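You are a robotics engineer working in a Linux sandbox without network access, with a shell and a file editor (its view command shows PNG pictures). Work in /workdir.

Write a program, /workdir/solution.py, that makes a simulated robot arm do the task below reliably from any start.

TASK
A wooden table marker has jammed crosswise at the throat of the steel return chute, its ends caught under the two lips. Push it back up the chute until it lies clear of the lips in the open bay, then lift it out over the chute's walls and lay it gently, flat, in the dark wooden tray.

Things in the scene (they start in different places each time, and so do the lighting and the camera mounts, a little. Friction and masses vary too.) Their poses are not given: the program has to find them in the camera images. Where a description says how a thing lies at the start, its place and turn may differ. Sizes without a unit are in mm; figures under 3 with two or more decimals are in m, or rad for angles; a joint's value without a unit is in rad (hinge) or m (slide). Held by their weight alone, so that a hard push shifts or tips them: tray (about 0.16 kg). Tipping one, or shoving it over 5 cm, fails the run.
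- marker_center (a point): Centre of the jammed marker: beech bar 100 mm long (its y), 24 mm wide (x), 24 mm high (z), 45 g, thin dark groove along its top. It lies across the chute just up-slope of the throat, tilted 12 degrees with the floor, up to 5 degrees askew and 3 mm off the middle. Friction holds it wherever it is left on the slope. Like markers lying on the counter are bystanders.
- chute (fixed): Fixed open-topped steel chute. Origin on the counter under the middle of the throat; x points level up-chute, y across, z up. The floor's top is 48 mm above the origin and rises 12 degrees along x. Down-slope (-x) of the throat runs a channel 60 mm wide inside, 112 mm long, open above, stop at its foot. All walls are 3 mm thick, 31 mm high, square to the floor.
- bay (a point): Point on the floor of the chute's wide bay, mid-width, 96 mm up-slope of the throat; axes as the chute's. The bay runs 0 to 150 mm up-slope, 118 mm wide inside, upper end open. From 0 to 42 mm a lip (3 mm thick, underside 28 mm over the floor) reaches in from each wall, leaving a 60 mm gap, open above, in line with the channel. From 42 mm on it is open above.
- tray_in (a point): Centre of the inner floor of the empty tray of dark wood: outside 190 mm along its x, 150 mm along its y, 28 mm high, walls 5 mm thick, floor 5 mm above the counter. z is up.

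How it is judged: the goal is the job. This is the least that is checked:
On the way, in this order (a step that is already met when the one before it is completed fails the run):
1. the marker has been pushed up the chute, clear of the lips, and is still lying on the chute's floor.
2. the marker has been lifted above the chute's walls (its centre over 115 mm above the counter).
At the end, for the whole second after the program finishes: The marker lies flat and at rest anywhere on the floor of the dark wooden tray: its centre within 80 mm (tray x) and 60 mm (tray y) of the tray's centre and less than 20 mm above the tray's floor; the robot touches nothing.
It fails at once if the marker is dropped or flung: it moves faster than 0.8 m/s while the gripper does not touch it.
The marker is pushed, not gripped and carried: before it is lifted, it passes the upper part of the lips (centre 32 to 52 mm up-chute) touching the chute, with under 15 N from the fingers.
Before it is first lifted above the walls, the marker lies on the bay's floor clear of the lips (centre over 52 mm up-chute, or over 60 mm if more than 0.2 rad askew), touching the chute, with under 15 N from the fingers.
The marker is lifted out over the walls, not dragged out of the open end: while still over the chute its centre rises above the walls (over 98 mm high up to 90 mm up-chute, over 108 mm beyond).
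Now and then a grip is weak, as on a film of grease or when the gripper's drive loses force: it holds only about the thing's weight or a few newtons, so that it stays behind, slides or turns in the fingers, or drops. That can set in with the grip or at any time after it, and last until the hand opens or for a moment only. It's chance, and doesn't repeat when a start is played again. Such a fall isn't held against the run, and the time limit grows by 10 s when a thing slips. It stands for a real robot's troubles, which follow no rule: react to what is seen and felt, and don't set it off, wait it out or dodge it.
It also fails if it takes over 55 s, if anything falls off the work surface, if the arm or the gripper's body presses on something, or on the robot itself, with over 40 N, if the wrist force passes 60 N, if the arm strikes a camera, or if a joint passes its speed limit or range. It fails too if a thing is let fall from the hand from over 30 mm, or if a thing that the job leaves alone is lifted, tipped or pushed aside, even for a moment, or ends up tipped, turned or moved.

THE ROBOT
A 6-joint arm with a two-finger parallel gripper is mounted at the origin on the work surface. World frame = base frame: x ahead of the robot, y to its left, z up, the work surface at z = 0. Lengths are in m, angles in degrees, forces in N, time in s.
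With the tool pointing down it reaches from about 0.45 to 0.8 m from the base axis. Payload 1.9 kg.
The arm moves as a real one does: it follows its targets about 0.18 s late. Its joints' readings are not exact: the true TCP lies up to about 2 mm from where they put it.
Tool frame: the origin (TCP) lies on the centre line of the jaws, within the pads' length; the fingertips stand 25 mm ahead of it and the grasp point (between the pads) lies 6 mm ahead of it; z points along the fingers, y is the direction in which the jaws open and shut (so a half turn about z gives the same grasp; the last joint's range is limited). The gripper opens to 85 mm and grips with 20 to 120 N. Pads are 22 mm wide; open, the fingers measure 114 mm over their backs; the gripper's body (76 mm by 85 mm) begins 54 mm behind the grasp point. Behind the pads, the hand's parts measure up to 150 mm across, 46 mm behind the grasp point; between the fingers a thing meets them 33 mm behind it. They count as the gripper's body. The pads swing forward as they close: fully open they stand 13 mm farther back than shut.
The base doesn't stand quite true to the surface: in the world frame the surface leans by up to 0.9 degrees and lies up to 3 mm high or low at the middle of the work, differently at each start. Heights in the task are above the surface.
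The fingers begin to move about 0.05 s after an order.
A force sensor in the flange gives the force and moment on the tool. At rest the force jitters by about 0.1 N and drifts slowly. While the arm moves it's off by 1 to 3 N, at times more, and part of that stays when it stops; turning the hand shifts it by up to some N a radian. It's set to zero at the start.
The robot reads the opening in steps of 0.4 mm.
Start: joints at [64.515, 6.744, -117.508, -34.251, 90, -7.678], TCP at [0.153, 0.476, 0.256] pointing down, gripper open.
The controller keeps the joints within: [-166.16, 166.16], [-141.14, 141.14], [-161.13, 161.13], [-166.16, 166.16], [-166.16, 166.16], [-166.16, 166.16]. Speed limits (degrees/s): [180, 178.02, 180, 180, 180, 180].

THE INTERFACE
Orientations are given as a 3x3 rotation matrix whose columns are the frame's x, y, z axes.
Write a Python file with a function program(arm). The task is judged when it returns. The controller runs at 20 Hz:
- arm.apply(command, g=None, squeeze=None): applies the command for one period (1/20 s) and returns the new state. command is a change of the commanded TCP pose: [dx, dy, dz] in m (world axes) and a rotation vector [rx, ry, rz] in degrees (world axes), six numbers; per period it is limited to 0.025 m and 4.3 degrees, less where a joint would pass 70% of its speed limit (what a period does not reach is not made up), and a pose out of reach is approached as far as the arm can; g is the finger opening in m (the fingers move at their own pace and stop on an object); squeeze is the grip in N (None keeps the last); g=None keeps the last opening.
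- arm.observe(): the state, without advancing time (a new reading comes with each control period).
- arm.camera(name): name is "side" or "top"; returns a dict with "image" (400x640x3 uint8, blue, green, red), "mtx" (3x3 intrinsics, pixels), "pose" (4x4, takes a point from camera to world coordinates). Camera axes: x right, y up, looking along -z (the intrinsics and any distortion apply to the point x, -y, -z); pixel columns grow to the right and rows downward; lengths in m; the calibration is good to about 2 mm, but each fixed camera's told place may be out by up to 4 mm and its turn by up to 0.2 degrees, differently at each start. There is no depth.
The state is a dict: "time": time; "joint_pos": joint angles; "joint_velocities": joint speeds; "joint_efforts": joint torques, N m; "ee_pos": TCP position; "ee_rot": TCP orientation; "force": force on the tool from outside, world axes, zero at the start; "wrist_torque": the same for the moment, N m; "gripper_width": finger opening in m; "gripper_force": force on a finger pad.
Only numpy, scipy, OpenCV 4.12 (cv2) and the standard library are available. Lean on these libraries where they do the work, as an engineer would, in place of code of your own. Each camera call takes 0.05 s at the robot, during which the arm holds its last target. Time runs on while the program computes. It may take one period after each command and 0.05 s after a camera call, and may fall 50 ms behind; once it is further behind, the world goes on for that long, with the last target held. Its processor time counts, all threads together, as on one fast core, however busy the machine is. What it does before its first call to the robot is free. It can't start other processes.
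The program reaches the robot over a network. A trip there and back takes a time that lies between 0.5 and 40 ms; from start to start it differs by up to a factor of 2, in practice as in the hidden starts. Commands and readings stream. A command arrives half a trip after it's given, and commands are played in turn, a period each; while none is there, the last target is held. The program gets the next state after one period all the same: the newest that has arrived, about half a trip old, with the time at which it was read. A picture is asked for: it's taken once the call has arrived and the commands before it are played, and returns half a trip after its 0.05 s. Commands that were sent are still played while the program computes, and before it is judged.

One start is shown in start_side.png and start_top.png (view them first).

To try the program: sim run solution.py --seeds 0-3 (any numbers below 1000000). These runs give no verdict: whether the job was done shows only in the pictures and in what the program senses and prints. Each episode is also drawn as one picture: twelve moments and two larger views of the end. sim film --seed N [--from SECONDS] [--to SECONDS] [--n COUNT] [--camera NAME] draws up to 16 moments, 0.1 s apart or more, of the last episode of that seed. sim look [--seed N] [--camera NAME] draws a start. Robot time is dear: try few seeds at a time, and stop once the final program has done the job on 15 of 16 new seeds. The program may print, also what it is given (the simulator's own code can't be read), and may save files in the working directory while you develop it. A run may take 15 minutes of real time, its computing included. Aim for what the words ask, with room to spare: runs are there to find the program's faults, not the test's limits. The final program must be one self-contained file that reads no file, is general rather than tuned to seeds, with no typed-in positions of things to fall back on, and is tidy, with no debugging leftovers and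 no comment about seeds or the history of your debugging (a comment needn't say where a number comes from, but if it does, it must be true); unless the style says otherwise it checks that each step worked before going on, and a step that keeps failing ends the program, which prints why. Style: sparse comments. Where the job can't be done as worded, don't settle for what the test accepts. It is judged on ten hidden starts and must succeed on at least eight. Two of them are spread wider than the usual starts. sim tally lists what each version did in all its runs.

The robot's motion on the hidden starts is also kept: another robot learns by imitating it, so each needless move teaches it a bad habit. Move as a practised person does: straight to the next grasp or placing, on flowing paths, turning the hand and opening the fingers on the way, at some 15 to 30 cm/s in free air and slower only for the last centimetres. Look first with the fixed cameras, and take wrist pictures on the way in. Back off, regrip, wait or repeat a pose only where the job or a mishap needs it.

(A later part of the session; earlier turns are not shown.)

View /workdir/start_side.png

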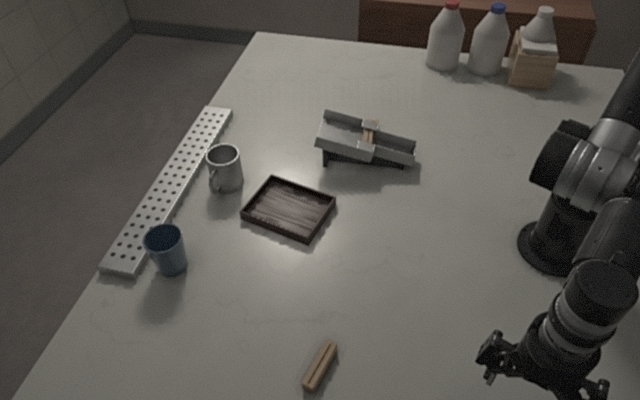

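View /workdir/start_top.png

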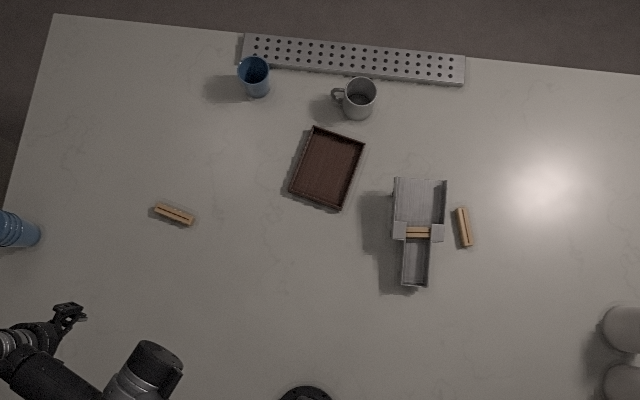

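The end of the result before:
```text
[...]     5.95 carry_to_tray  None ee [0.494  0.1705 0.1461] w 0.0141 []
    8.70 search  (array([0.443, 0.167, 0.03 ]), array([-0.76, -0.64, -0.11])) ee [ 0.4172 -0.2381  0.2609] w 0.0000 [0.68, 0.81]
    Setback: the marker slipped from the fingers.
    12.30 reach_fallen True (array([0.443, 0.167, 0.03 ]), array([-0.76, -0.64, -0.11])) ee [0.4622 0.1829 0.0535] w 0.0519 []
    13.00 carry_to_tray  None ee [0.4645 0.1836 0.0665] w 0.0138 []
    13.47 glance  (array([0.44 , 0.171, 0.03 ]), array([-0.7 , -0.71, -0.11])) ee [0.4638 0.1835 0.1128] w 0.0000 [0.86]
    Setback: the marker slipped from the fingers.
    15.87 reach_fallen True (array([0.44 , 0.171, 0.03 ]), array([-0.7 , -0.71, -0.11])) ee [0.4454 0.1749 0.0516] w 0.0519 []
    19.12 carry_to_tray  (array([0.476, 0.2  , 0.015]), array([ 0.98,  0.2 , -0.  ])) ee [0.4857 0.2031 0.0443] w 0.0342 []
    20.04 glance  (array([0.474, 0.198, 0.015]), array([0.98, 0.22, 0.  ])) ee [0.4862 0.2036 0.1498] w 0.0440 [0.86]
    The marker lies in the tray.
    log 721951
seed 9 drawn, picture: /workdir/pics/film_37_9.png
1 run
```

```bash
cd /workdir; sed -n '1,50p;215,600p' solution.py; awk 'length>120' solution.py
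```

```bash
cd /workdir; sim run solution.py --seeds 100-107
```

```text
"""Push the jammed marker up the chute, lift it out and lay it in the tray."""
import itertools
from collections import namedtuple

import cv2
import numpy as np
from scipy.interpolate import BPoly
from scipy.ndimage import map_coordinates
from scipy.optimize import least_squares, minimize
from scipy.spatial.transform import Rotation, Slerp

cv2.setNumThreads(1)

UP = np.array([0.0, 0.0, 1.0])
SLOPE = np.radians(12)
THROAT_HEIGHT = 0.048
WALL_HEIGHT = 0.031
MARKER_HALF = np.array([0.012, 0.050, 0.012])
MARKER_CORNERS = MARKER_HALF * np.array(list(itertools.product((-1, 1), repeat=3)))
TRAY_FLOOR = 0.005
TRAY_INSIDE = np.array([0.090, 0.070])

PERIOD = 0.05
CRUISE = 0.28
ACCELERATION = 0.7
TURN_RATE = np.radians(65)
WRIST_RANGE = np.radians(155)
FINGERTIP = 0.025
OPENING = 0.052
SQUEEZE = 20
TIP_CLEARANCE = 0.007
GRASP_UP_CHUTE = 0.092
CLEAR_HEIGHT = 0.120
ARCH_HEIGHT = 0.175
ATTEMPTS = 4


class Failure(Exception):
    pass


def mirrored(*boxes):
    return [b for x, (y0, y1), z in boxes for b in ((x, (y0, y1), z), (x, (-y1, -y0), z))]


# Boxes as (x, y, z) ranges. The chute's frame lies in its floor at the throat, x up-slope.
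CHUTE = 1e-3 * np.array(
    [((-3, 150), (-62, 62), (-3, 0)), ((-115, -3), (-33, 33), (-3, 0)),
     ((-115, -112), (-30, 30), (0, 31))]
    + mirrored(((-3, 150), (59, 62), (0, 31)), ((-115, 0), (30, 33), (0, 31)),
                    guesses.append(fits["top"].search(np.r_[throat, 0, yaw], 0.006, 12))
        pose, score = max(guesses, key=lambda g: g[1], default=(None, 0))
        if score > 0.25:
            break
    else:
        raise Failure("no chute with a jammed marker in the top picture")
    poses = {"top": fits["top"].refine(pose)[0]}
    pose, score = fits["side"].refine(fits["side"].search(poses["top"], 0.021, 0)[0])
    poses["side"] = pose if score > 0.25 else poses["top"]
    rays = [unit(chute_frame(*poses[name]).pos - view.camera.pos) for name, view in views.items()]

    def misses(origin):
        offsets = [origin + THROAT_HEIGHT * UP - view.camera.pos for view in views.values()]
        return [offset - ray * (offset @ ray) for offset, ray in zip(offsets, rays)]

    # Each camera gives a ray to the throat; the counter is near z = 0.
    origin = least_squares(lambda o: np.r_[np.ravel(misses(o)) / 0.003, o[2] / 0.002], poses["top"][:3]).x
    yaw = (2 * poses["top"][3] + poses["side"][3]) / 3
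    return chute_frame(*origin, yaw), dict(zip(views, misses(origin)))


def find_tray(top, counter):
    blue, _, red = cv2.split(top.image)
    brown = (red - blue) / (red + blue + 0.05) * top.work * (top.yellow < 0.5 * top.beech_level())
    found = []
    for level in (0.04, 0.07, 0.12):
        mask = cv2.morphologyEx(np.uint8(brown > level), cv2.MORPH_OPEN, np.ones((3, 3)))
        for blob in blobs(mask, 1000):
            centre, length, width, yaw = top.rectangle(blob, counter + 0.02)
            found.append((np.hypot(length - 0.19, width - 0.15), *centre, counter, yaw))
    if not found or min(found)[0] > 0.04:
        raise Failure("no tray in the top picture")
    fit = EdgeFit(top, TRAY_LINES, TRAY, tray_frame)
    pose, _ = fit.refine(fit.search(np.array(min(found)[1:]), 0.006, 4)[0])
    return tray_frame(*pose)


class Silhouette:
    """Compares a marker's outline with the beech-coloured pixels around a guess of its pose."""

    def __init__(self, view, beech, faintest, guess, solids):
        self.view = view
        corners = view.project(guess.world(MARKER_CORNERS))
        limit = np.array(beech.shape[::-1])
        low = np.clip(corners.min(0) - 14, 0, limit - 2).astype(int)
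        high = np.clip(corners.max(0) + 14, low + 2, limit).astype(int)
        self.pixels = np.mgrid[low[0]:high[0], low[1]:high[1]].reshape(2, -1).T
        values = beech[self.pixels[:, 1], self.pixels[:, 0]]
        self.wood = np.clip((values / max(np.percentile(values, 98), faintest) - 0.25) / 0.5, 0, 1)

        ends = guess.world(np.outer([-1, 1], [0, MARKER_HALF[1], 0]))
        a, b = view.project(ends)
        share = np.clip((self.pixels - a) @ (b - a) / ((b - a) @ (b - a) + 1e-6), 0, 1)
        depth = np.interp(share, [0, 1], view.camera.local(ends)[:, 2]) - 0.005
        surface = view.camera.pos + view.rays(self.pixels) * depth[:, None]
        self.visible = ~np.any([hidden(surface, view.camera.pos, *solid) for solid in solids], axis=0)

    def draw(self, marker):
        corners = self.view.project(marker.world(MARKER_CORNERS))
        hull = corners[cv2.convexHull(np.float32(corners), returnPoints=False)[:, 0]]
        outward = unit(np.roll(hull, -1, 0) - hull) @ [[0, -1], [1, 0]]
        outside = (outward @ self.pixels.T - (hull * outward).sum(1, keepdims=True)).max(0)
        return self.visible * (0.5 - 0.5 * np.tanh(outside / 1.2))

    def overlap(self, marker):
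        drawn = self.draw(marker)
        return np.minimum(drawn, self.wood).sum() / max(np.maximum(drawn, self.wood).sum(), 40)


class Scene:
    """The chute, the tray and the bystanders as first seen, and the search for the marker among them."""

    def __init__(self, arm):
        self.arm, self.shifts = arm, {}
        views = self.look("top", "side")
        self.chute, self.shifts = find_chute(views)
        for name, view in views.items():
            view.camera.pos = view.camera.pos + self.shifts[name]
        top, self.counter = views["top"], self.chute.pos[2] - THROAT_HEIGHT
        self.tray = find_tray(top, self.counter)
        self.solids = [(self.chute, CHUTE), (self.tray, TRAY[1:])]
        self.floors = [(self.chute, (0.150, 0.059)),
                       (Frame(self.tray.world(TRAY_FLOOR * UP), self.tray.rot), TRAY_INSIDE),
                       (Frame(self.counter * UP, np.eye(3)), (np.inf, np.inf))]

        jammed = Frame(self.chute.world([0.018, 0, MARKER_HALF[2]]), self.chute.rot)
        self.background, self.faintest = {}, {}
        for name, view in views.items():
            outline = cv2.convexHull(np.int32(view.project(jammed.world(MARKER_CORNERS * [2, 1, 1]))))
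            self.background[name] = cv2.fillConvexPoly(np.maximum(view.yellow, 0), outline, 0)
            self.faintest[name] = 0.3 * view.beech_level()
        self.bystanders = []
        for blob in blobs(self.background["top"] > 0.5 * top.beech_level(), 100):
            centre, _, _, heading = top.rectangle(blob, self.counter + 0.02)
            frame = Frame([*centre, self.counter + MARKER_HALF[2]], turn("z", heading + np.pi / 2))
            self.bystanders.append((frame, np.outer(MARKER_HALF, [-1, 1])[None]))
        self.jammed, overlap = self.fit({"top": top}, jammed, rounds=1)
        if overlap < 0.5:
            raise Failure("the marker is not seen at the chute's throat")

    def look(self, *names):
        shots = {name: self.arm.camera(name) for name in names}
        views = {name: View(shot) for name, shot in shots.items()}
        for name, view in views.items():
            view.camera.pos = view.camera.pos + self.shifts.get(name, 0)
        return views

    def silhouettes(self, views, marker):
        return [Silhouette(view, view.yellow - self.background[name], self.faintest[name], marker, self.solids)
                for name, view in views.items()]

    def fit(self, views, marker, free=False, rounds=2):
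        """The marker's pose near a guess and its overlap with the pictures. Unless free, it keeps its plane."""
        def moved(start, q):
            x, y, yaw, z, pitch = np.r_[q, 0, 0][:5]
            return Frame(start.world(0.01 * np.array([x, y, z])),
                         start.rot @ turn("z", 0.2 * yaw) @ turn("x", 0.2 * pitch))

        def errors(q, start, shapes):
            return np.concatenate([s.draw(moved(start, q)) - s.wood for s in shapes] + [0.5 * q])

        for _ in range(rounds):
            shapes = self.silhouettes(views, marker)
            best = least_squares(errors, np.zeros(5 if free else 3), args=(marker, shapes), ftol=1e-3, max_nfev=20)
            marker = moved(marker, best.x)
        return marker, np.mean([s.overlap(marker) for s in shapes])

    def glance(self, guess):
        """The marker, if the side camera sees it lying close to the guess."""
        marker, overlap = self.fit(self.look("side"), guess)
        return marker if overlap > 0.6 and np.linalg.norm(marker.pos - guess.pos) < 0.025 else None

    def search(self):
        """The marker wherever it has fallen: flat on a floor, or else propped up on something."""
        views = self.look("top", "side")
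        top = views["top"]
        beech = top.yellow - self.background["top"]
        found = []
        for blob in sorted(blobs(beech > max(self.faintest["top"], 0.5 * beech.max()), 40), key=len)[-2:]:
            guesses = []
            for z in self.counter + np.arange(0.012, 0.125, 0.016):
                centre, _, _, heading = top.rectangle(blob, z + 0.006)
                guesses.append(Frame([*centre, z], turn("z", heading + np.pi / 2)))
            for floor, reach in self.floors:
                guess = min(guesses, key=lambda g: abs(floor.local(g.pos)[2] - MARKER_HALF[2]))
                x, y, _ = floor.local(guess.pos)
                if abs(x) < reach[0] and abs(y) < reach[1]:
                    rot = floor.rot @ turn("z", azimuth(guess.rot[:, 0] @ floor.rot))
                    marker, overlap = self.fit(views, Frame(floor.world([x, y, MARKER_HALF[2]]), rot))
                    found.append((overlap + 0.03, marker))
                    if floor is not self.chute:
                        break
            guess = max(guesses, key=lambda g: sum(s.overlap(g) for s in self.silhouettes(views, g)))
            marker, overlap = self.fit(views, guess, free=True)
            level = abs(marker.rot[2, 1]) < 0.15
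            if not (level and any(np.linalg.norm(marker.pos - m.pos) < 0.015 for _, m in found)):
                found.append((overlap, marker))
        overlap, marker = max(found, key=lambda f: f[0], default=(0, None))
        return marker if overlap > 0.35 else None

    def air_under(self, marker):
        spots = [(floor.local(marker.pos), reach) for floor, reach in self.floors]
        heights = [p[2] for p, reach in spots if (np.abs(p[:2]) < reach).all() and p[2] > 0]
        return min(heights, default=0) - MARKER_HALF[2]

    def in_tray(self, marker):
        corners = self.tray.local(marker.world(MARKER_CORNERS))
        return (np.abs(corners[:, :2]) < TRAY_INSIDE + 0.004).all() and corners[:, 2].max() < 0.036

    def skew(self, marker):
        return np.arccos(min(abs(marker.rot[:, 1] @ self.chute.rot[:, 1]), 1))

    def across_chute(self, marker):
        x, y, z = self.chute.local(marker.pos)
        return self.skew(marker) < 0.55 and 0 < x < 0.150 and abs(y) < 0.02 and abs(z - MARKER_HALF[2]) < 0.006

    def room(self, points):
        """The least distance from the points to the chute, the tray's walls and the bystanders."""
        gaps = []
        for frame, boxes in [(self.chute, CHUTE[2:]), (self.tray, TRAY[1:])] + self.bystanders:
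            beyond = np.abs(frame.local(points)[:, None] - boxes.mean(2)) - np.ptp(boxes, axis=2) / 2
            gaps.append((np.linalg.norm(np.maximum(beyond, 0), axis=2) + np.minimum(beyond.max(2), 0)).min())
        return min(gaps)


# A Bezier curve from the end of the leg before. An arc bends round the base; rot is reached at the end.
Leg = namedtuple("Leg", "controls speed rot arc", defaults=(None, False))


def trajectory(pos, rot, legs):
    """Positions and orientations, a period apart, along legs that flow into each other."""
    share = np.linspace(0, 1, 41)[1:]
    points, rots, speeds = [pos[None]], [Rotation.from_matrix([rot])], []
    for leg in legs:
        controls = np.vstack([points[-1][-1], *leg.controls])
        if leg.arc:
            controls[:, :2] = np.c_[np.hypot(*controls.T[:2]), azimuth(controls.T)]
        curve = BPoly(controls[:, None], [0, 1])(share)
        if leg.arc:
            curve[:, :2] = curve[:, :1] * np.c_[np.cos(curve[:, 1]), np.sin(curve[:, 1])]
        done = np.cumsum(np.linalg.norm(np.diff(curve, axis=0, prepend=points[-1][-1:]), axis=1) + 1e-7)
        done /= done[-1]
        start = rots[-1][-1]
        ends = Rotation.concatenate([start, start if leg.rot is None else Rotation.from_matrix(leg.rot)])
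        points.append(curve)
        rots.append(Slerp([0, 1], ends)(np.clip(done * done * (3 - 2 * done), 0, 1)))
        speeds.append(np.full(len(share), leg.speed))
    points, rots, speeds = np.vstack(points), Rotation.concatenate(rots), np.concatenate(speeds)

    steps = np.diff(points, axis=0)
    angles = (rots[1:] * rots[:-1].inv()).magnitude()
    lengths = np.maximum(np.linalg.norm(steps, axis=1), angles * speeds / TURN_RATE) + 1e-7
    bend = np.linalg.norm(np.diff(steps / lengths[:, None], axis=0), axis=1) / lengths[1:]
    caps = np.minimum(np.minimum(speeds[1:], speeds[:-1]) ** 2, ACCELERATION / (bend + 1e-6))
    caps, along = np.r_[0, caps, 0], np.r_[0, np.cumsum(lengths)]
    speed = np.sqrt((caps + 2 * ACCELERATION * np.abs(along[:, None] - along)).min(1))
    times = np.r_[0, np.cumsum(2 * lengths / (speed[1:] + speed[:-1]))]
    ticks = np.linspace(0, times[-1], int(times[-1] / PERIOD) + 2)[1:]
    positions = np.column_stack([np.interp(ticks, times, p) for p in points.T])
    return zip(positions, Slerp(times, rots)(ticks).as_matrix())


class Hand:
    """Keeps the commanded pose and the force on the tool, less the sensor's drift."""

    def __init__(self, arm):
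        self.arm, self.state = arm, arm.observe()
        self.pos, self.rot = self.state["ee_pos"].copy(), self.state["ee_rot"].copy()
        self.drift, self.load = self.state["force"].copy(), np.zeros(3)

    @property
    def width(self):
        return self.state["gripper_width"]

    def step(self, pos, rot, opening=None):
        spin = np.degrees(cv2.Rodrigues(rot @ self.rot.T)[0].ravel())
        self.state = self.arm.apply(np.r_[pos - self.pos, spin], opening, SQUEEZE)
        self.pos, self.rot = pos, rot
        self.load = self.state["force"] - self.drift
        self.drift += np.clip(0.15 * self.load, -0.15, 0.15)

    def move(self, legs, opening=None, limit=15, stop=lambda: False):
        """Follows the legs. Returns False if stopped, or blocked with more than the limit."""
        for pos, rot in trajectory(self.pos, self.rot, legs):
            self.step(pos, rot, opening)
            if stop():
                return False
            if np.linalg.norm(self.load) > limit:
                self.ease()
                return False
        return True

    def ease(self, opening=None):
        """Takes the pressure off a contact."""
        target = self.state["ee_pos"] + 0.001 * unit(self.load)
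        for pos in np.linspace(self.pos, target, int(np.linalg.norm(target - self.pos) / 0.015) + 2)[1:]:
            self.step(pos, self.rot, opening)

    def grip(self):
        widths = []
        for _ in range(20):
            self.step(self.pos, self.rot, 0.0)
            widths.append(self.width)
            firm = self.state["gripper_force"] > 10 and self.width < 0.027
            stalled = len(widths) > 4 and widths[-3] - widths[-1] < 0.0006
            if firm or stalled or not self.holding():
                break
        return self.holding() and self.width < 0.036

    def holding(self):
        return self.width > 0.018

    def release(self):
        opening = min(max(self.width, 0.024) + 0.020, 0.085)
        self.ease(opening)
        for _ in range(12):
            if self.width > opening - 0.012:
                break
            self.step(self.pos, self.rot)

    def wrist_angle(self, pos, rot):
        """The last joint's angle after the shortest turn to a pose that points roughly down."""
        now = self.state
        return (now["joint_pos"][5] * np.pi / 180 + azimuth(pos) - azimuth(now["ee_pos"])
                - wrap(azimuth(rot[:, 1]) - azimuth(now["ee_rot"][:, 1])))

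    def nearest(self, pos, rot, ways=2):
        """Of the equal turns of the hand about its axis, the nearest that the wrist can reach."""
        options = [rot @ turn("z", 2 * np.pi * k / ways) for k in range(ways)]
        return min(options, key=lambda r: (abs(self.wrist_angle(pos, r)) > WRIST_RANGE, -np.trace(r @ self.rot.T)))


def jaws_along_x(rot):
    """The tool's orientation that points down a frame's z and shuts along its x."""
    return np.c_[rot[:, 1], rot[:, 0], -rot[:, 2]]


def push_clear(hand, scene, marker):
    """Straddles the marker with open jaws and pushes it up into the bay with the lower finger."""
    chute = scene.chute
    uphill, _, normal = chute.rot.T
    x, y, _ = chute.local(marker.pos)
    y, z = np.clip(y, -0.008, 0.008), FINGERTIP + TIP_CLEARANCE
    astride, end = chute.world([[x, y, z], [max(x, GRASP_UP_CHUTE), y, z]])
    above = astride + (WALL_HEIGHT + 0.005) * normal
    hover = above + np.clip(0.3 * np.linalg.norm(above - hand.pos), 0.01, 0.10) * normal
    legs = [Leg([hover, above], CRUISE, hand.nearest(astride, jaws_along_x(chute.rot)), arc=True)]
    if x < GRASP_UP_CHUTE - 0.015:
        legs += [Leg([astride + 0.008 * normal], 0.09), Leg([astride, astride + 0.006 * uphill], 0.05),
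                 Leg([end], 0.08)]
    else:
        legs += [Leg([astride + 0.008 * normal], 0.09), Leg([astride], 0.05)]
        end = astride
    arrived = hand.move(legs, OPENING + 0.04 * max(scene.skew(marker) - 0.15, 0))
    return arrived, Frame(end - (z - MARKER_HALF[2]) * normal, chute.rot)


def reach_fallen(hand, scene, marker):
    """Brings the open jaws round a fallen marker where there is most room for them."""
    axis = marker.rot[:, 1]
    if abs(axis[2]) > 0.3 or marker.rot[2, 2] < 0.9:
        pitch = np.clip(np.arcsin(axis[2]), -0.5, 0.5)
        frame = turn("z", azimuth(axis) - np.pi / 2) @ turn("x", pitch)
    else:
        frame = marker.rot
    clearance = TIP_CLEARANCE - np.clip(scene.air_under(marker) / 3, 0, 0.005)
    normal = frame[:, 2]

    def tcp(offset):
        return marker.pos + offset * axis + (FINGERTIP + clearance - MARKER_HALF[2]) * normal

    def merit(choice):
        offset, opening = choice
        half = opening / 2
        fingers = itertools.product((half, half + 0.007, half + 0.0145), (-0.011, 0, 0.011), (-0.025, -0.01, 0.005))
        links = itertools.product((half, half + 0.032), (-0.02, 0, 0.02), (0.025, 0.04, 0.06))
        points = np.array([*fingers, *links])
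        room = scene.room(Frame(tcp(offset), frame).world(np.vstack([points, points * [-1, 1, 1]])))
        return min(room, half - MARKER_HALF[0]) - 0.1 * abs(offset)

    offset, opening = max(itertools.product(np.linspace(-0.036, 0.036, 9), (OPENING, 0.044, 0.036)), key=merit)
    goal = tcp(offset)
    above = goal + 0.04 * normal
    high = above + max(CLEAR_HEIGHT + 0.02 - above[2], 0.005) * UP
    arrived = hand.move([Leg([high + 0.06 * UP, high], CRUISE, hand.nearest(goal, jaws_along_x(frame)), arc=True),
                         Leg([above], 0.15), Leg([goal], 0.035)], opening, limit=8)
    return arrived, marker


def carry_to_tray(hand, scene, marker, doubt):
    """Lifts the held marker over the walls and lays it down, feeling for the floor from `doubt` above it.

    Returns where it was laid, or None if it was lost on the way.
    """
    tray = scene.tray
    rot = hand.nearest(tray.pos, jaws_along_x(tray.rot), ways=4)
    held = Frame(hand.pos, hand.rot).local(marker.pos)
    across = rot[:, 1]
    laid = Frame(tray.world((TRAY_FLOOR + MARKER_HALF[2]) * UP), np.c_[across, np.cross(UP, across), UP])
    down = laid.pos - rot @ held
    lifted = hand.pos + max(scene.counter + CLEAR_HEIGHT - marker.pos[2], 0.03) * UP
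    arch = max(scene.counter + ARCH_HEIGHT + held[2], lifted[2] + 0.03)
    slow, lowest = down + doubt * UP, down - 0.015 * UP

    def gap():
        return np.linalg.norm(hand.state["ee_pos"] - down)

    def touched():
        return hand.load[2] > (2.5 if gap() < 0.012 else 3.5) and gap() < 0.06

    hand.move([Leg([lifted], 0.18),
               Leg([np.r_[lifted[:2], arch], np.r_[down[:2], arch], down + 0.04 * UP], CRUISE, rot, arc=True),
               Leg([slow + 0.016 * UP], 0.12), Leg([slow], 0.06), Leg([lowest], 0.013)],
              limit=25, stop=lambda: touched() or not hand.holding())
    if not hand.holding():
        return None
    if gap() > 0.06:
        raise Failure("the hand was blocked while carrying the marker")
    if hand.state["ee_pos"][2] > down[2] + 0.009:
        # The marker has turned or slid in the fingers: press it level before letting go.
        hand.ease()
        hand.move([Leg([lowest], 0.02)], limit=25, stop=lambda: hand.load[2] > 12)
    hand.release()
    return laid
```

```text
seed 100: ran (9.46 s, 0.07 s of it while the program computed)
  peaks (forces smoothed over 0.04 s; joint_speed as a share of its limit): {'wrist_N': 19.65, 'joint_speed': 0.33}
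  printed:
    The marker lies in the tray.
seed 101: ran (10.67 s, 0.07 s of it while the program computed)
  peaks (forces smoothed over 0.04 s; joint_speed as a share of its limit): {'wrist_N': 16.7, 'joint_speed': 0.25}
  printed:
    The marker lies in the tray.
seed 102: ran (9.96 s, 0.07 s of it while the program computed)
  peaks (forces smoothed over 0.04 s; joint_speed as a share of its limit): {'wrist_N': 14.59, 'joint_speed': 0.29}
  printed:
    The marker lies in the tray.
seed 103: ran (11.28 s, 0.08 s of it while the program computed)
  peaks (forces smoothed over 0.04 s; joint_speed as a share of its limit): {'wrist_N': 22.62, 'joint_speed': 0.24}
  printed:
    The marker lies in the tray.
seed 104: ran (10.13 s, 0.07 s of it while the program computed)
  peaks (forces smoothed over 0.04 s; joint_speed as a share of its limit): {'wrist_N': 15.77, 'joint_speed': 0.21}
  printed:
    The marker lies in the tray.
seed 105: ran (9.72 s, 0.07 s of it while the program computed)
  peaks (forces smoothed over 0.04 s; joint_speed as a share of its limit): {'wrist_N': 17.61, 'joint_speed': 0.23}
  printed:
    The marker lies in the tray.
seed 106: ran (10.06 s, 0.05 s of it while the program computed)
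  peaks (forces smoothed over 0.04 s; joint_speed as a share of its limit): {'wrist_N': 21.86, 'joint_speed': 0.23}
  printed:
    The marker lies in the tray.
seed 107: ran (10.02 s, 0.1 s of it while the program computed)
  peaks (forces smoothed over 0.04 s; joint_speed as a share of its limit): {'wrist_N': 17.89, 'joint_speed': 0.28}
  printed:
    The marker lies in the tray.
seed 100 drawn, picture: /workdir/pics/film_45_100.png
seed 101 drawn, picture: /workdir/pics/film_45_101.png
seed 102 drawn, picture: /workdir/pics/film_45_102.png
seed 103 drawn, picture: /workdir/pics/film_45_103.png
seed 104 drawn, picture: /workdir/pics/film_45_104.png
seed 105 drawn, picture: /workdir/pics/film_45_105.png
seed 106 drawn, picture: /workdir/pics/film_45_106.png
seed 107 drawn, picture: /workdir/pics/film_45_107.png
8 run
```

```bash
cd /workdir; sim run solution.py --seeds 108-115 | grep -v drawn; python - <<'E'
import cv2,glob,numpy as np
T=[]
for s in range(100,116):
    im=cv2.imread(sorted(glob.glob('/workdir/pics/film_*_%d.png'%s))[-1])
    t=cv2.resize(im[675+60:675+420,600+110:600+490],None,fx=1.25,fy=1.25,interpolation=cv2.INTER_CUBIC); cv2.putText(t,str(s),(5,22),0,.7,(0,255,255),2); T.append(t)
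cv2.imwrite('/workdir/m0.png',np.vstack([np.hstack(T[r*4:r*4+4]) for r in range(4)]))
E
sim film --seed 103 --from 3.4 --to 6.4 --n 12 --camera side
```

View /workdir/m0.png

```text
seed 108: ran (9.31 s, 0.05 s of it while the program computed)
  peaks (forces smoothed over 0.04 s; joint_speed as a share of its limit): {'wrist_N': 13.37, 'joint_speed': 0.28}
  printed:
    The marker lies in the tray.
seed 109: ran (11.09 s, 0.1 s of it while the program computed)
  peaks (forces smoothed over 0.04 s; joint_speed as a share of its limit): {'wrist_N': 14.9, 'joint_speed': 0.21}
  printed:
    The marker lies in the tray.
seed 110: ran (10.77 s, 0.07 s of it while the program computed)
  peaks (forces smoothed over 0.04 s; joint_speed as a share of its limit): {'wrist_N': 15.78, 'joint_speed': 0.24}
  printed:
    The marker lies in the tray.
seed 111: ran (9.62 s, 0.07 s of it while the program computed)
  peaks (forces smoothed over 0.04 s; joint_speed as a share of its limit): {'wrist_N': 20.8, 'joint_speed': 0.29}
  printed:
    The marker lies in the tray.
seed 112: ran (9.29 s, 0.06 s of it while the program computed)
  peaks (forces smoothed over 0.04 s; joint_speed as a share of its limit): {'wrist_N': 16.73, 'joint_speed': 0.38}
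  printed:
    The marker lies in the tray.
seed 113: ran (9.91 s, 0.06 s of it while the program computed)
  peaks (forces smoothed over 0.04 s; joint_speed as a share of its limit): {'wrist_N': 16.69, 'joint_speed': 0.27}
  printed:
    The marker lies in the tray.
seed 114: ran (11.69 s, 0.07 s of it while the program computed)
  peaks (forces smoothed over 0.04 s; joint_speed as a share of its limit): {'wrist_N': 22.63, 'joint_speed': 0.26}
  printed:
    The marker lies in the tray.
seed 115: ran (11.52 s, 0.07 s of it while the program computed)
  peaks (forces smoothed over 0.04 s; joint_speed as a share of its limit): {'wrist_N': 11.6, 'joint_speed': 0.28}
  printed:
    The marker lies in the tray.
8 run
picture: /workdir/pics/part_1_103.png
```

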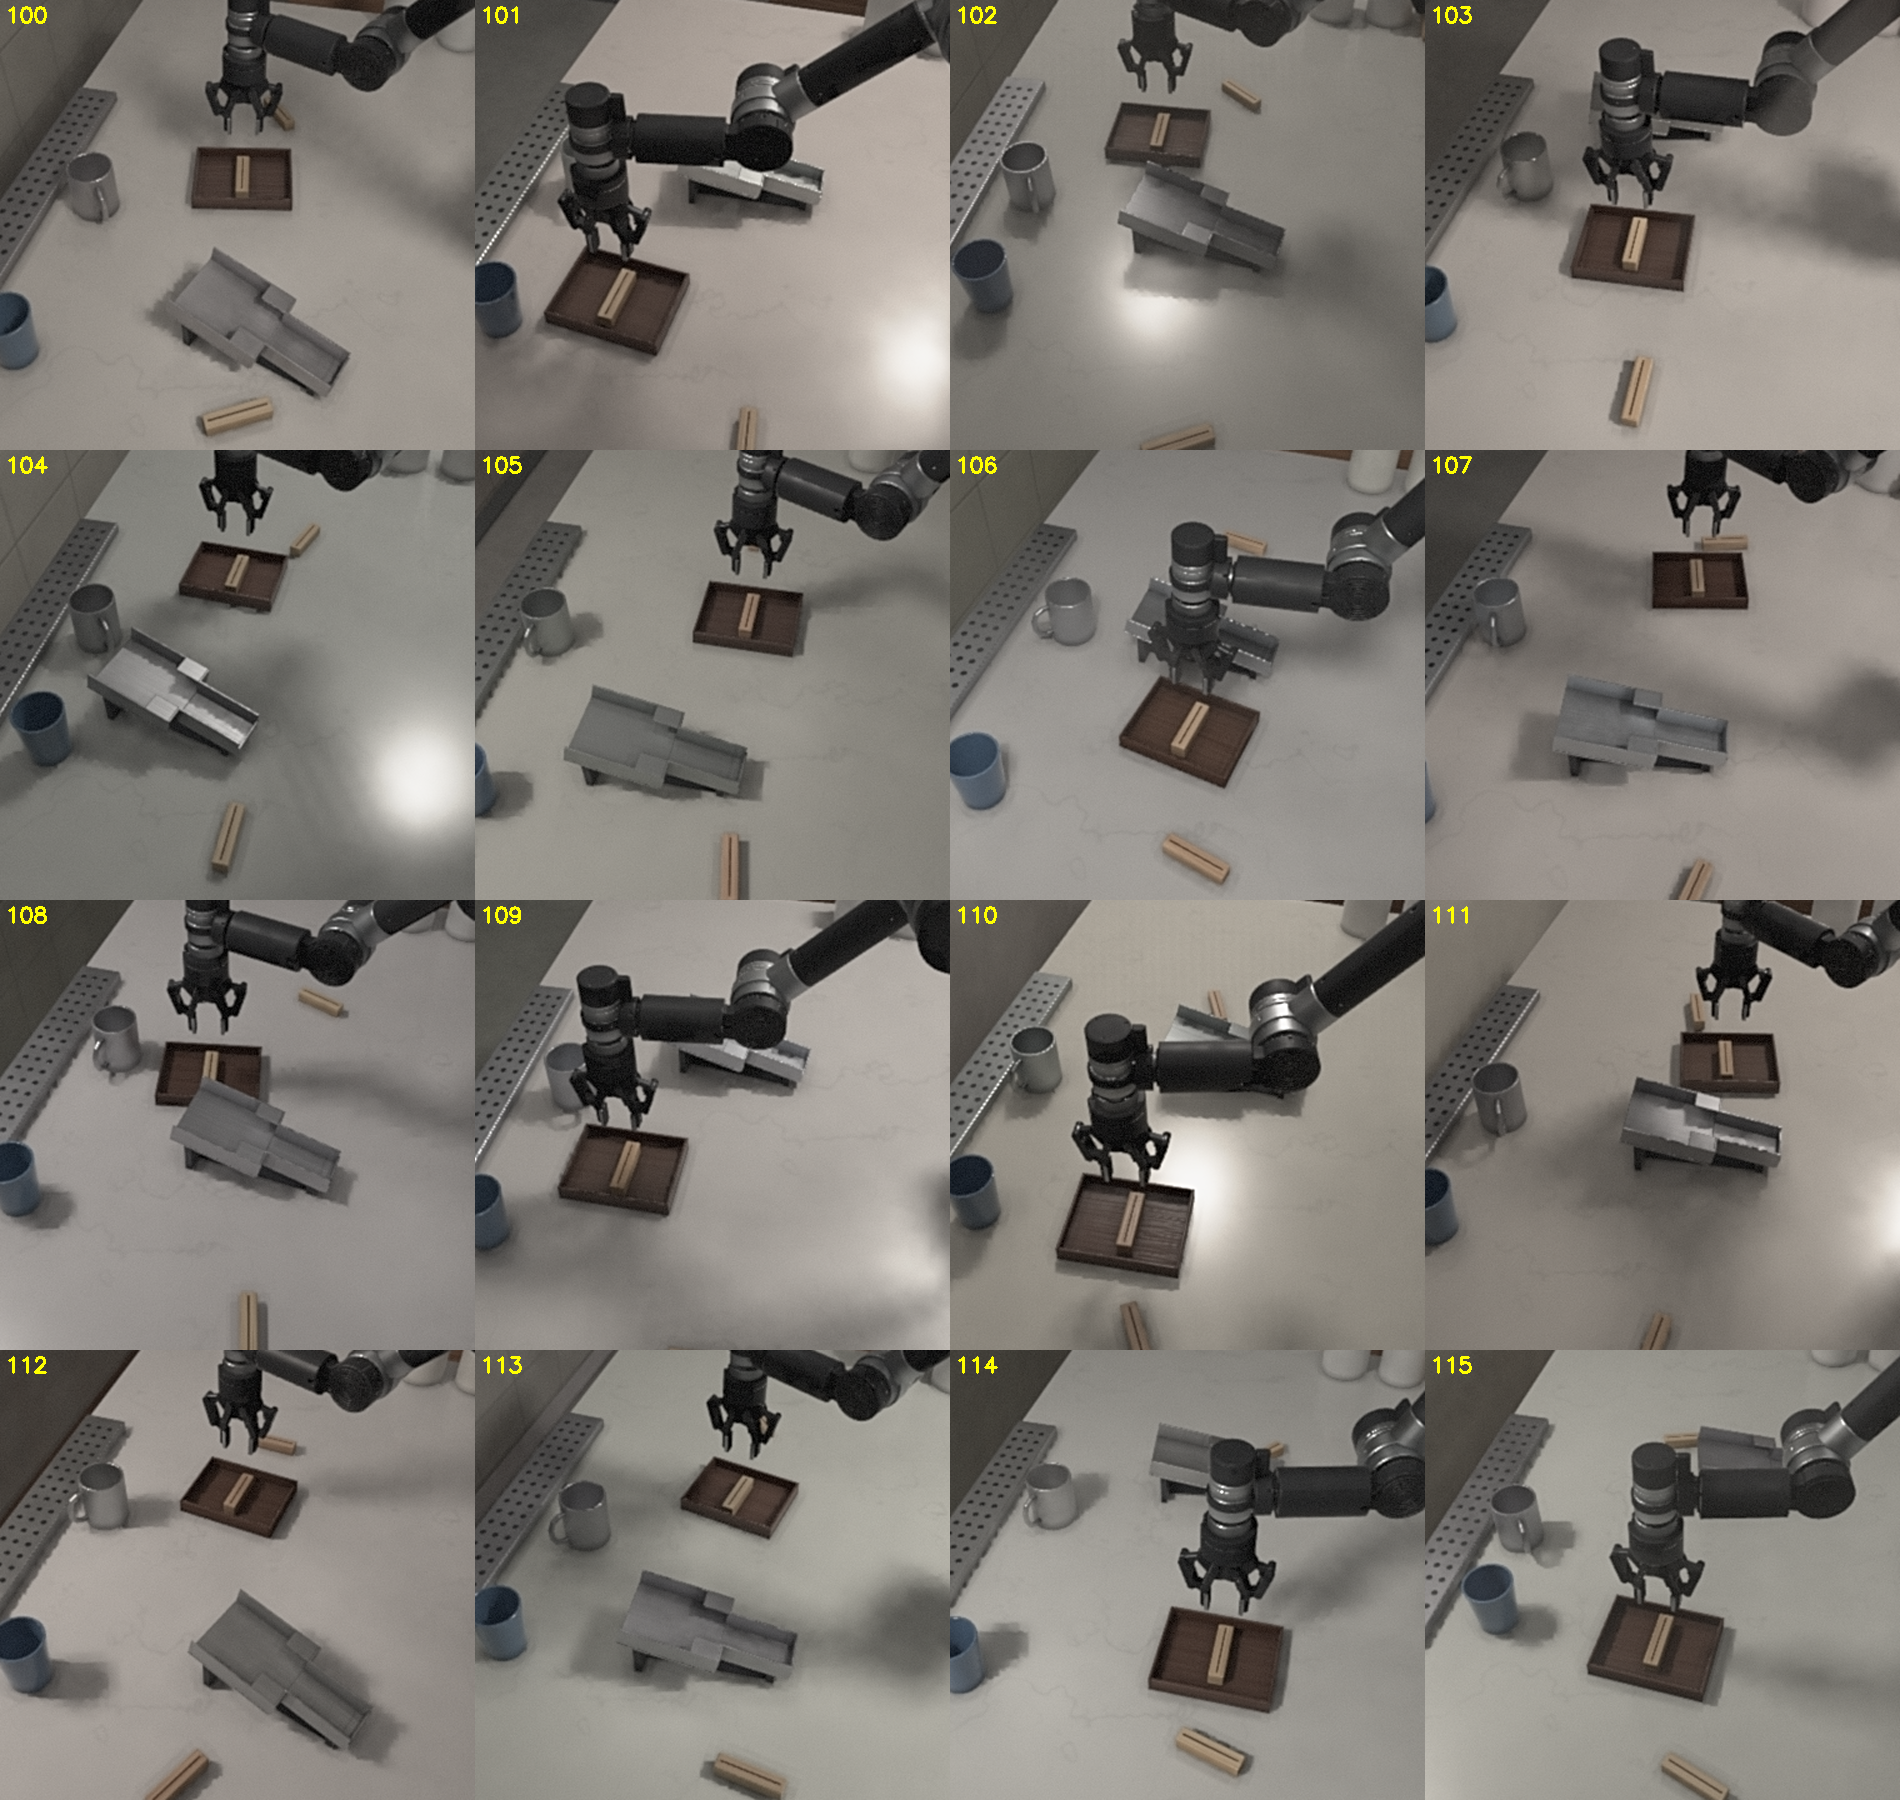

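View /workdir/pics/part_1_103.png

```bash
cd /workdir; sim tally; rm -rf dev.py exp.py exp.pkl cap.py cap.log per.py tp.py z.py lg.py mk.py m0.png m1.png data __pycache__; ls; tail -72 solution.py
```

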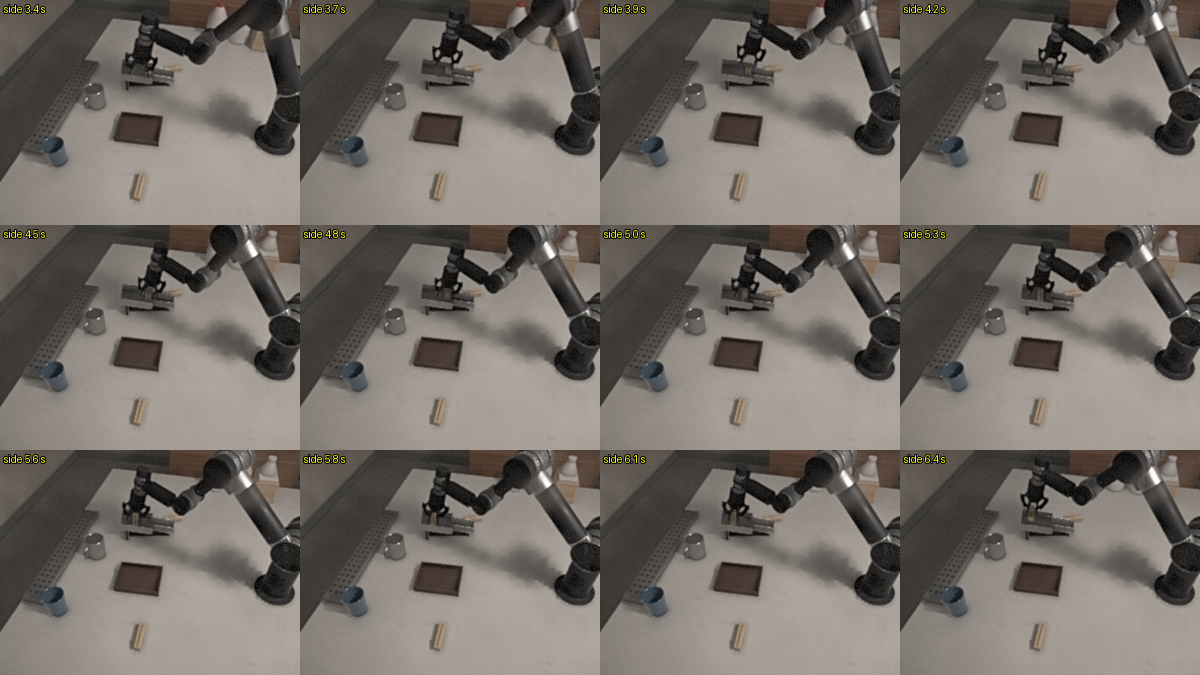

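```text
versions 1-2: 25 runs
version 3, dev.py: 2 runs, on seeds 0-1; peak wrist force 37 N, highest fall 0 mm, largest shift of a thing to be left alone 0 mm
version 4, dev.py: 1 runs, on seeds 2; peak wrist force 11 N, highest fall 25 mm, largest shift of a thing to be left alone 0 mm
version 5, dev.py: 1 runs, on seeds 3; peak wrist force 6 N, highest fall 12 mm, largest shift of a thing to be left alone 0 mm
version 6, dev.py: 1 runs, on seeds 4; peak wrist force 13 N, highest fall 1 mm, largest shift of a thing to be left alone 0 mm
version 7, dev.py: 1 runs, on seeds 5; peak wrist force 31 N, highest fall 92 mm, largest shift of a thing to be left alone 0 mm
version 8, dev.py: 1 runs, on seeds 6; peak wrist force 13 N, highest fall 40 mm, largest shift of a thing to be left alone 0 mm
version 9, dev.py: 1 runs, on seeds 7; peak wrist force 27 N, highest fall 116 mm, largest shift of a thing to be left alone 0 mm
version 10, dev.py: 1 runs, on seeds 9; peak wrist force 44 N, highest fall 42 mm, largest shift of a thing to be left alone 0 mm
version 11, dev.py: 1 runs, on seeds 11; peak wrist force 10 N, highest fall 79 mm, largest shift of a thing to be left alone 0 mm
version 12, exp.py: 1 runs, on seeds 2; peak wrist force 1 N, highest fall 0 mm, largest shift of a thing to be left alone 0 mm
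version 13, dev.py: 1 runs, on seeds 9; peak wrist force 27 N, highest fall 39 mm, largest shift of a thing to be left alone 0 mm
version 14, solution.py as it stands: 16 runs, on seeds 100-115; peak wrist force 23 N, highest fall 0 mm, largest shift of a thing to be left alone 0 mm
pics
solution.py
start_side.png
start_top.png
    if gap() > 0.06:
        raise Failure("the hand was blocked while carrying the marker")
    if hand.state["ee_pos"][2] > down[2] + 0.009:
        # The marker has turned or slid in the fingers: press it level before letting go.
        hand.ease()
        hand.move([Leg([lowest], 0.02)], limit=25, stop=lambda: hand.load[2] > 12)
    hand.release()
    return laid


def rise(hand, height):
    """Draws the open hand straight up."""
    if hand.pos[2] < height:
        hand.move([Leg([np.r_[hand.pos[:2], height]], 0.2)], limit=30)


def stand_aside(hand, heading):
    """Swings the raised arm round its base."""
    goal = np.array([0.48 * np.cos(heading), 0.48 * np.sin(heading), 0.26])
    rot = jaws_along_x(turn("z", azimuth(hand.rot[:, 1]) + heading - azimuth(hand.pos)))
    lifted = np.r_[hand.pos[:2], max(hand.pos[2] + 0.002, 0.15)]
    hand.move([Leg([lifted], 0.2), Leg([np.r_[lifted[:2], goal[2]], goal], CRUISE, rot, arc=True)], limit=30)
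    for _ in range(3):
        hand.step(hand.pos, hand.rot)


def find_again(hand, scene, picked_at):
    """Looks for the marker with the arm to the right of its path, out of both cameras' way."""
    rightmost = min(azimuth(hand.pos), azimuth(picked_at))
    for heading in (max(rightmost - 0.55, -1.0), max(rightmost - 0.9, -1.2)):
        stand_aside(hand, heading)
        marker = scene.search()
        if marker is not None:
            return marker
    raise Failure("the marker is lost from both cameras' sight")


def clear_the_chute(arm):
    scene = Scene(arm)
    hand = Hand(arm)
    marker = scene.jammed
    for _ in range(ATTEMPTS):
        reach, doubt = (push_clear, 0.006) if scene.across_chute(marker) else (reach_fallen, 0.016)
        arrived, marker = reach(hand, scene, marker)
        picked_at, expected = hand.pos, None
        if not arrived:
            trouble = "the fingers were blocked on the way to the marker"
        elif not hand.grip():
            trouble = "the fingers did not close on the marker"
            hand.release()
        elif (laid := carry_to_tray(hand, scene, marker, doubt)) is None:
            trouble = "the marker slipped from the fingers"
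            if np.linalg.norm((hand.state["ee_pos"] - picked_at)[:2]) < 0.02:
                rise(hand, picked_at[2] + 0.07)
                expected = marker
        else:
            trouble = "the marker does not lie flat in the tray"
            rise(hand, hand.pos[2] + 0.11)
            expected = laid
        marker = (expected and scene.glance(expected)) or find_again(hand, scene, picked_at)
        if scene.in_tray(marker):
            print("The marker lies in the tray.")
            return
        print(f"Setback: {trouble}.")
    raise Failure(f"{trouble}, after {ATTEMPTS} attempts")


def program(arm):
    try:
        clear_the_chute(arm)
    except Failure as failure:
        print(f"Stopped: {failure}.")
```

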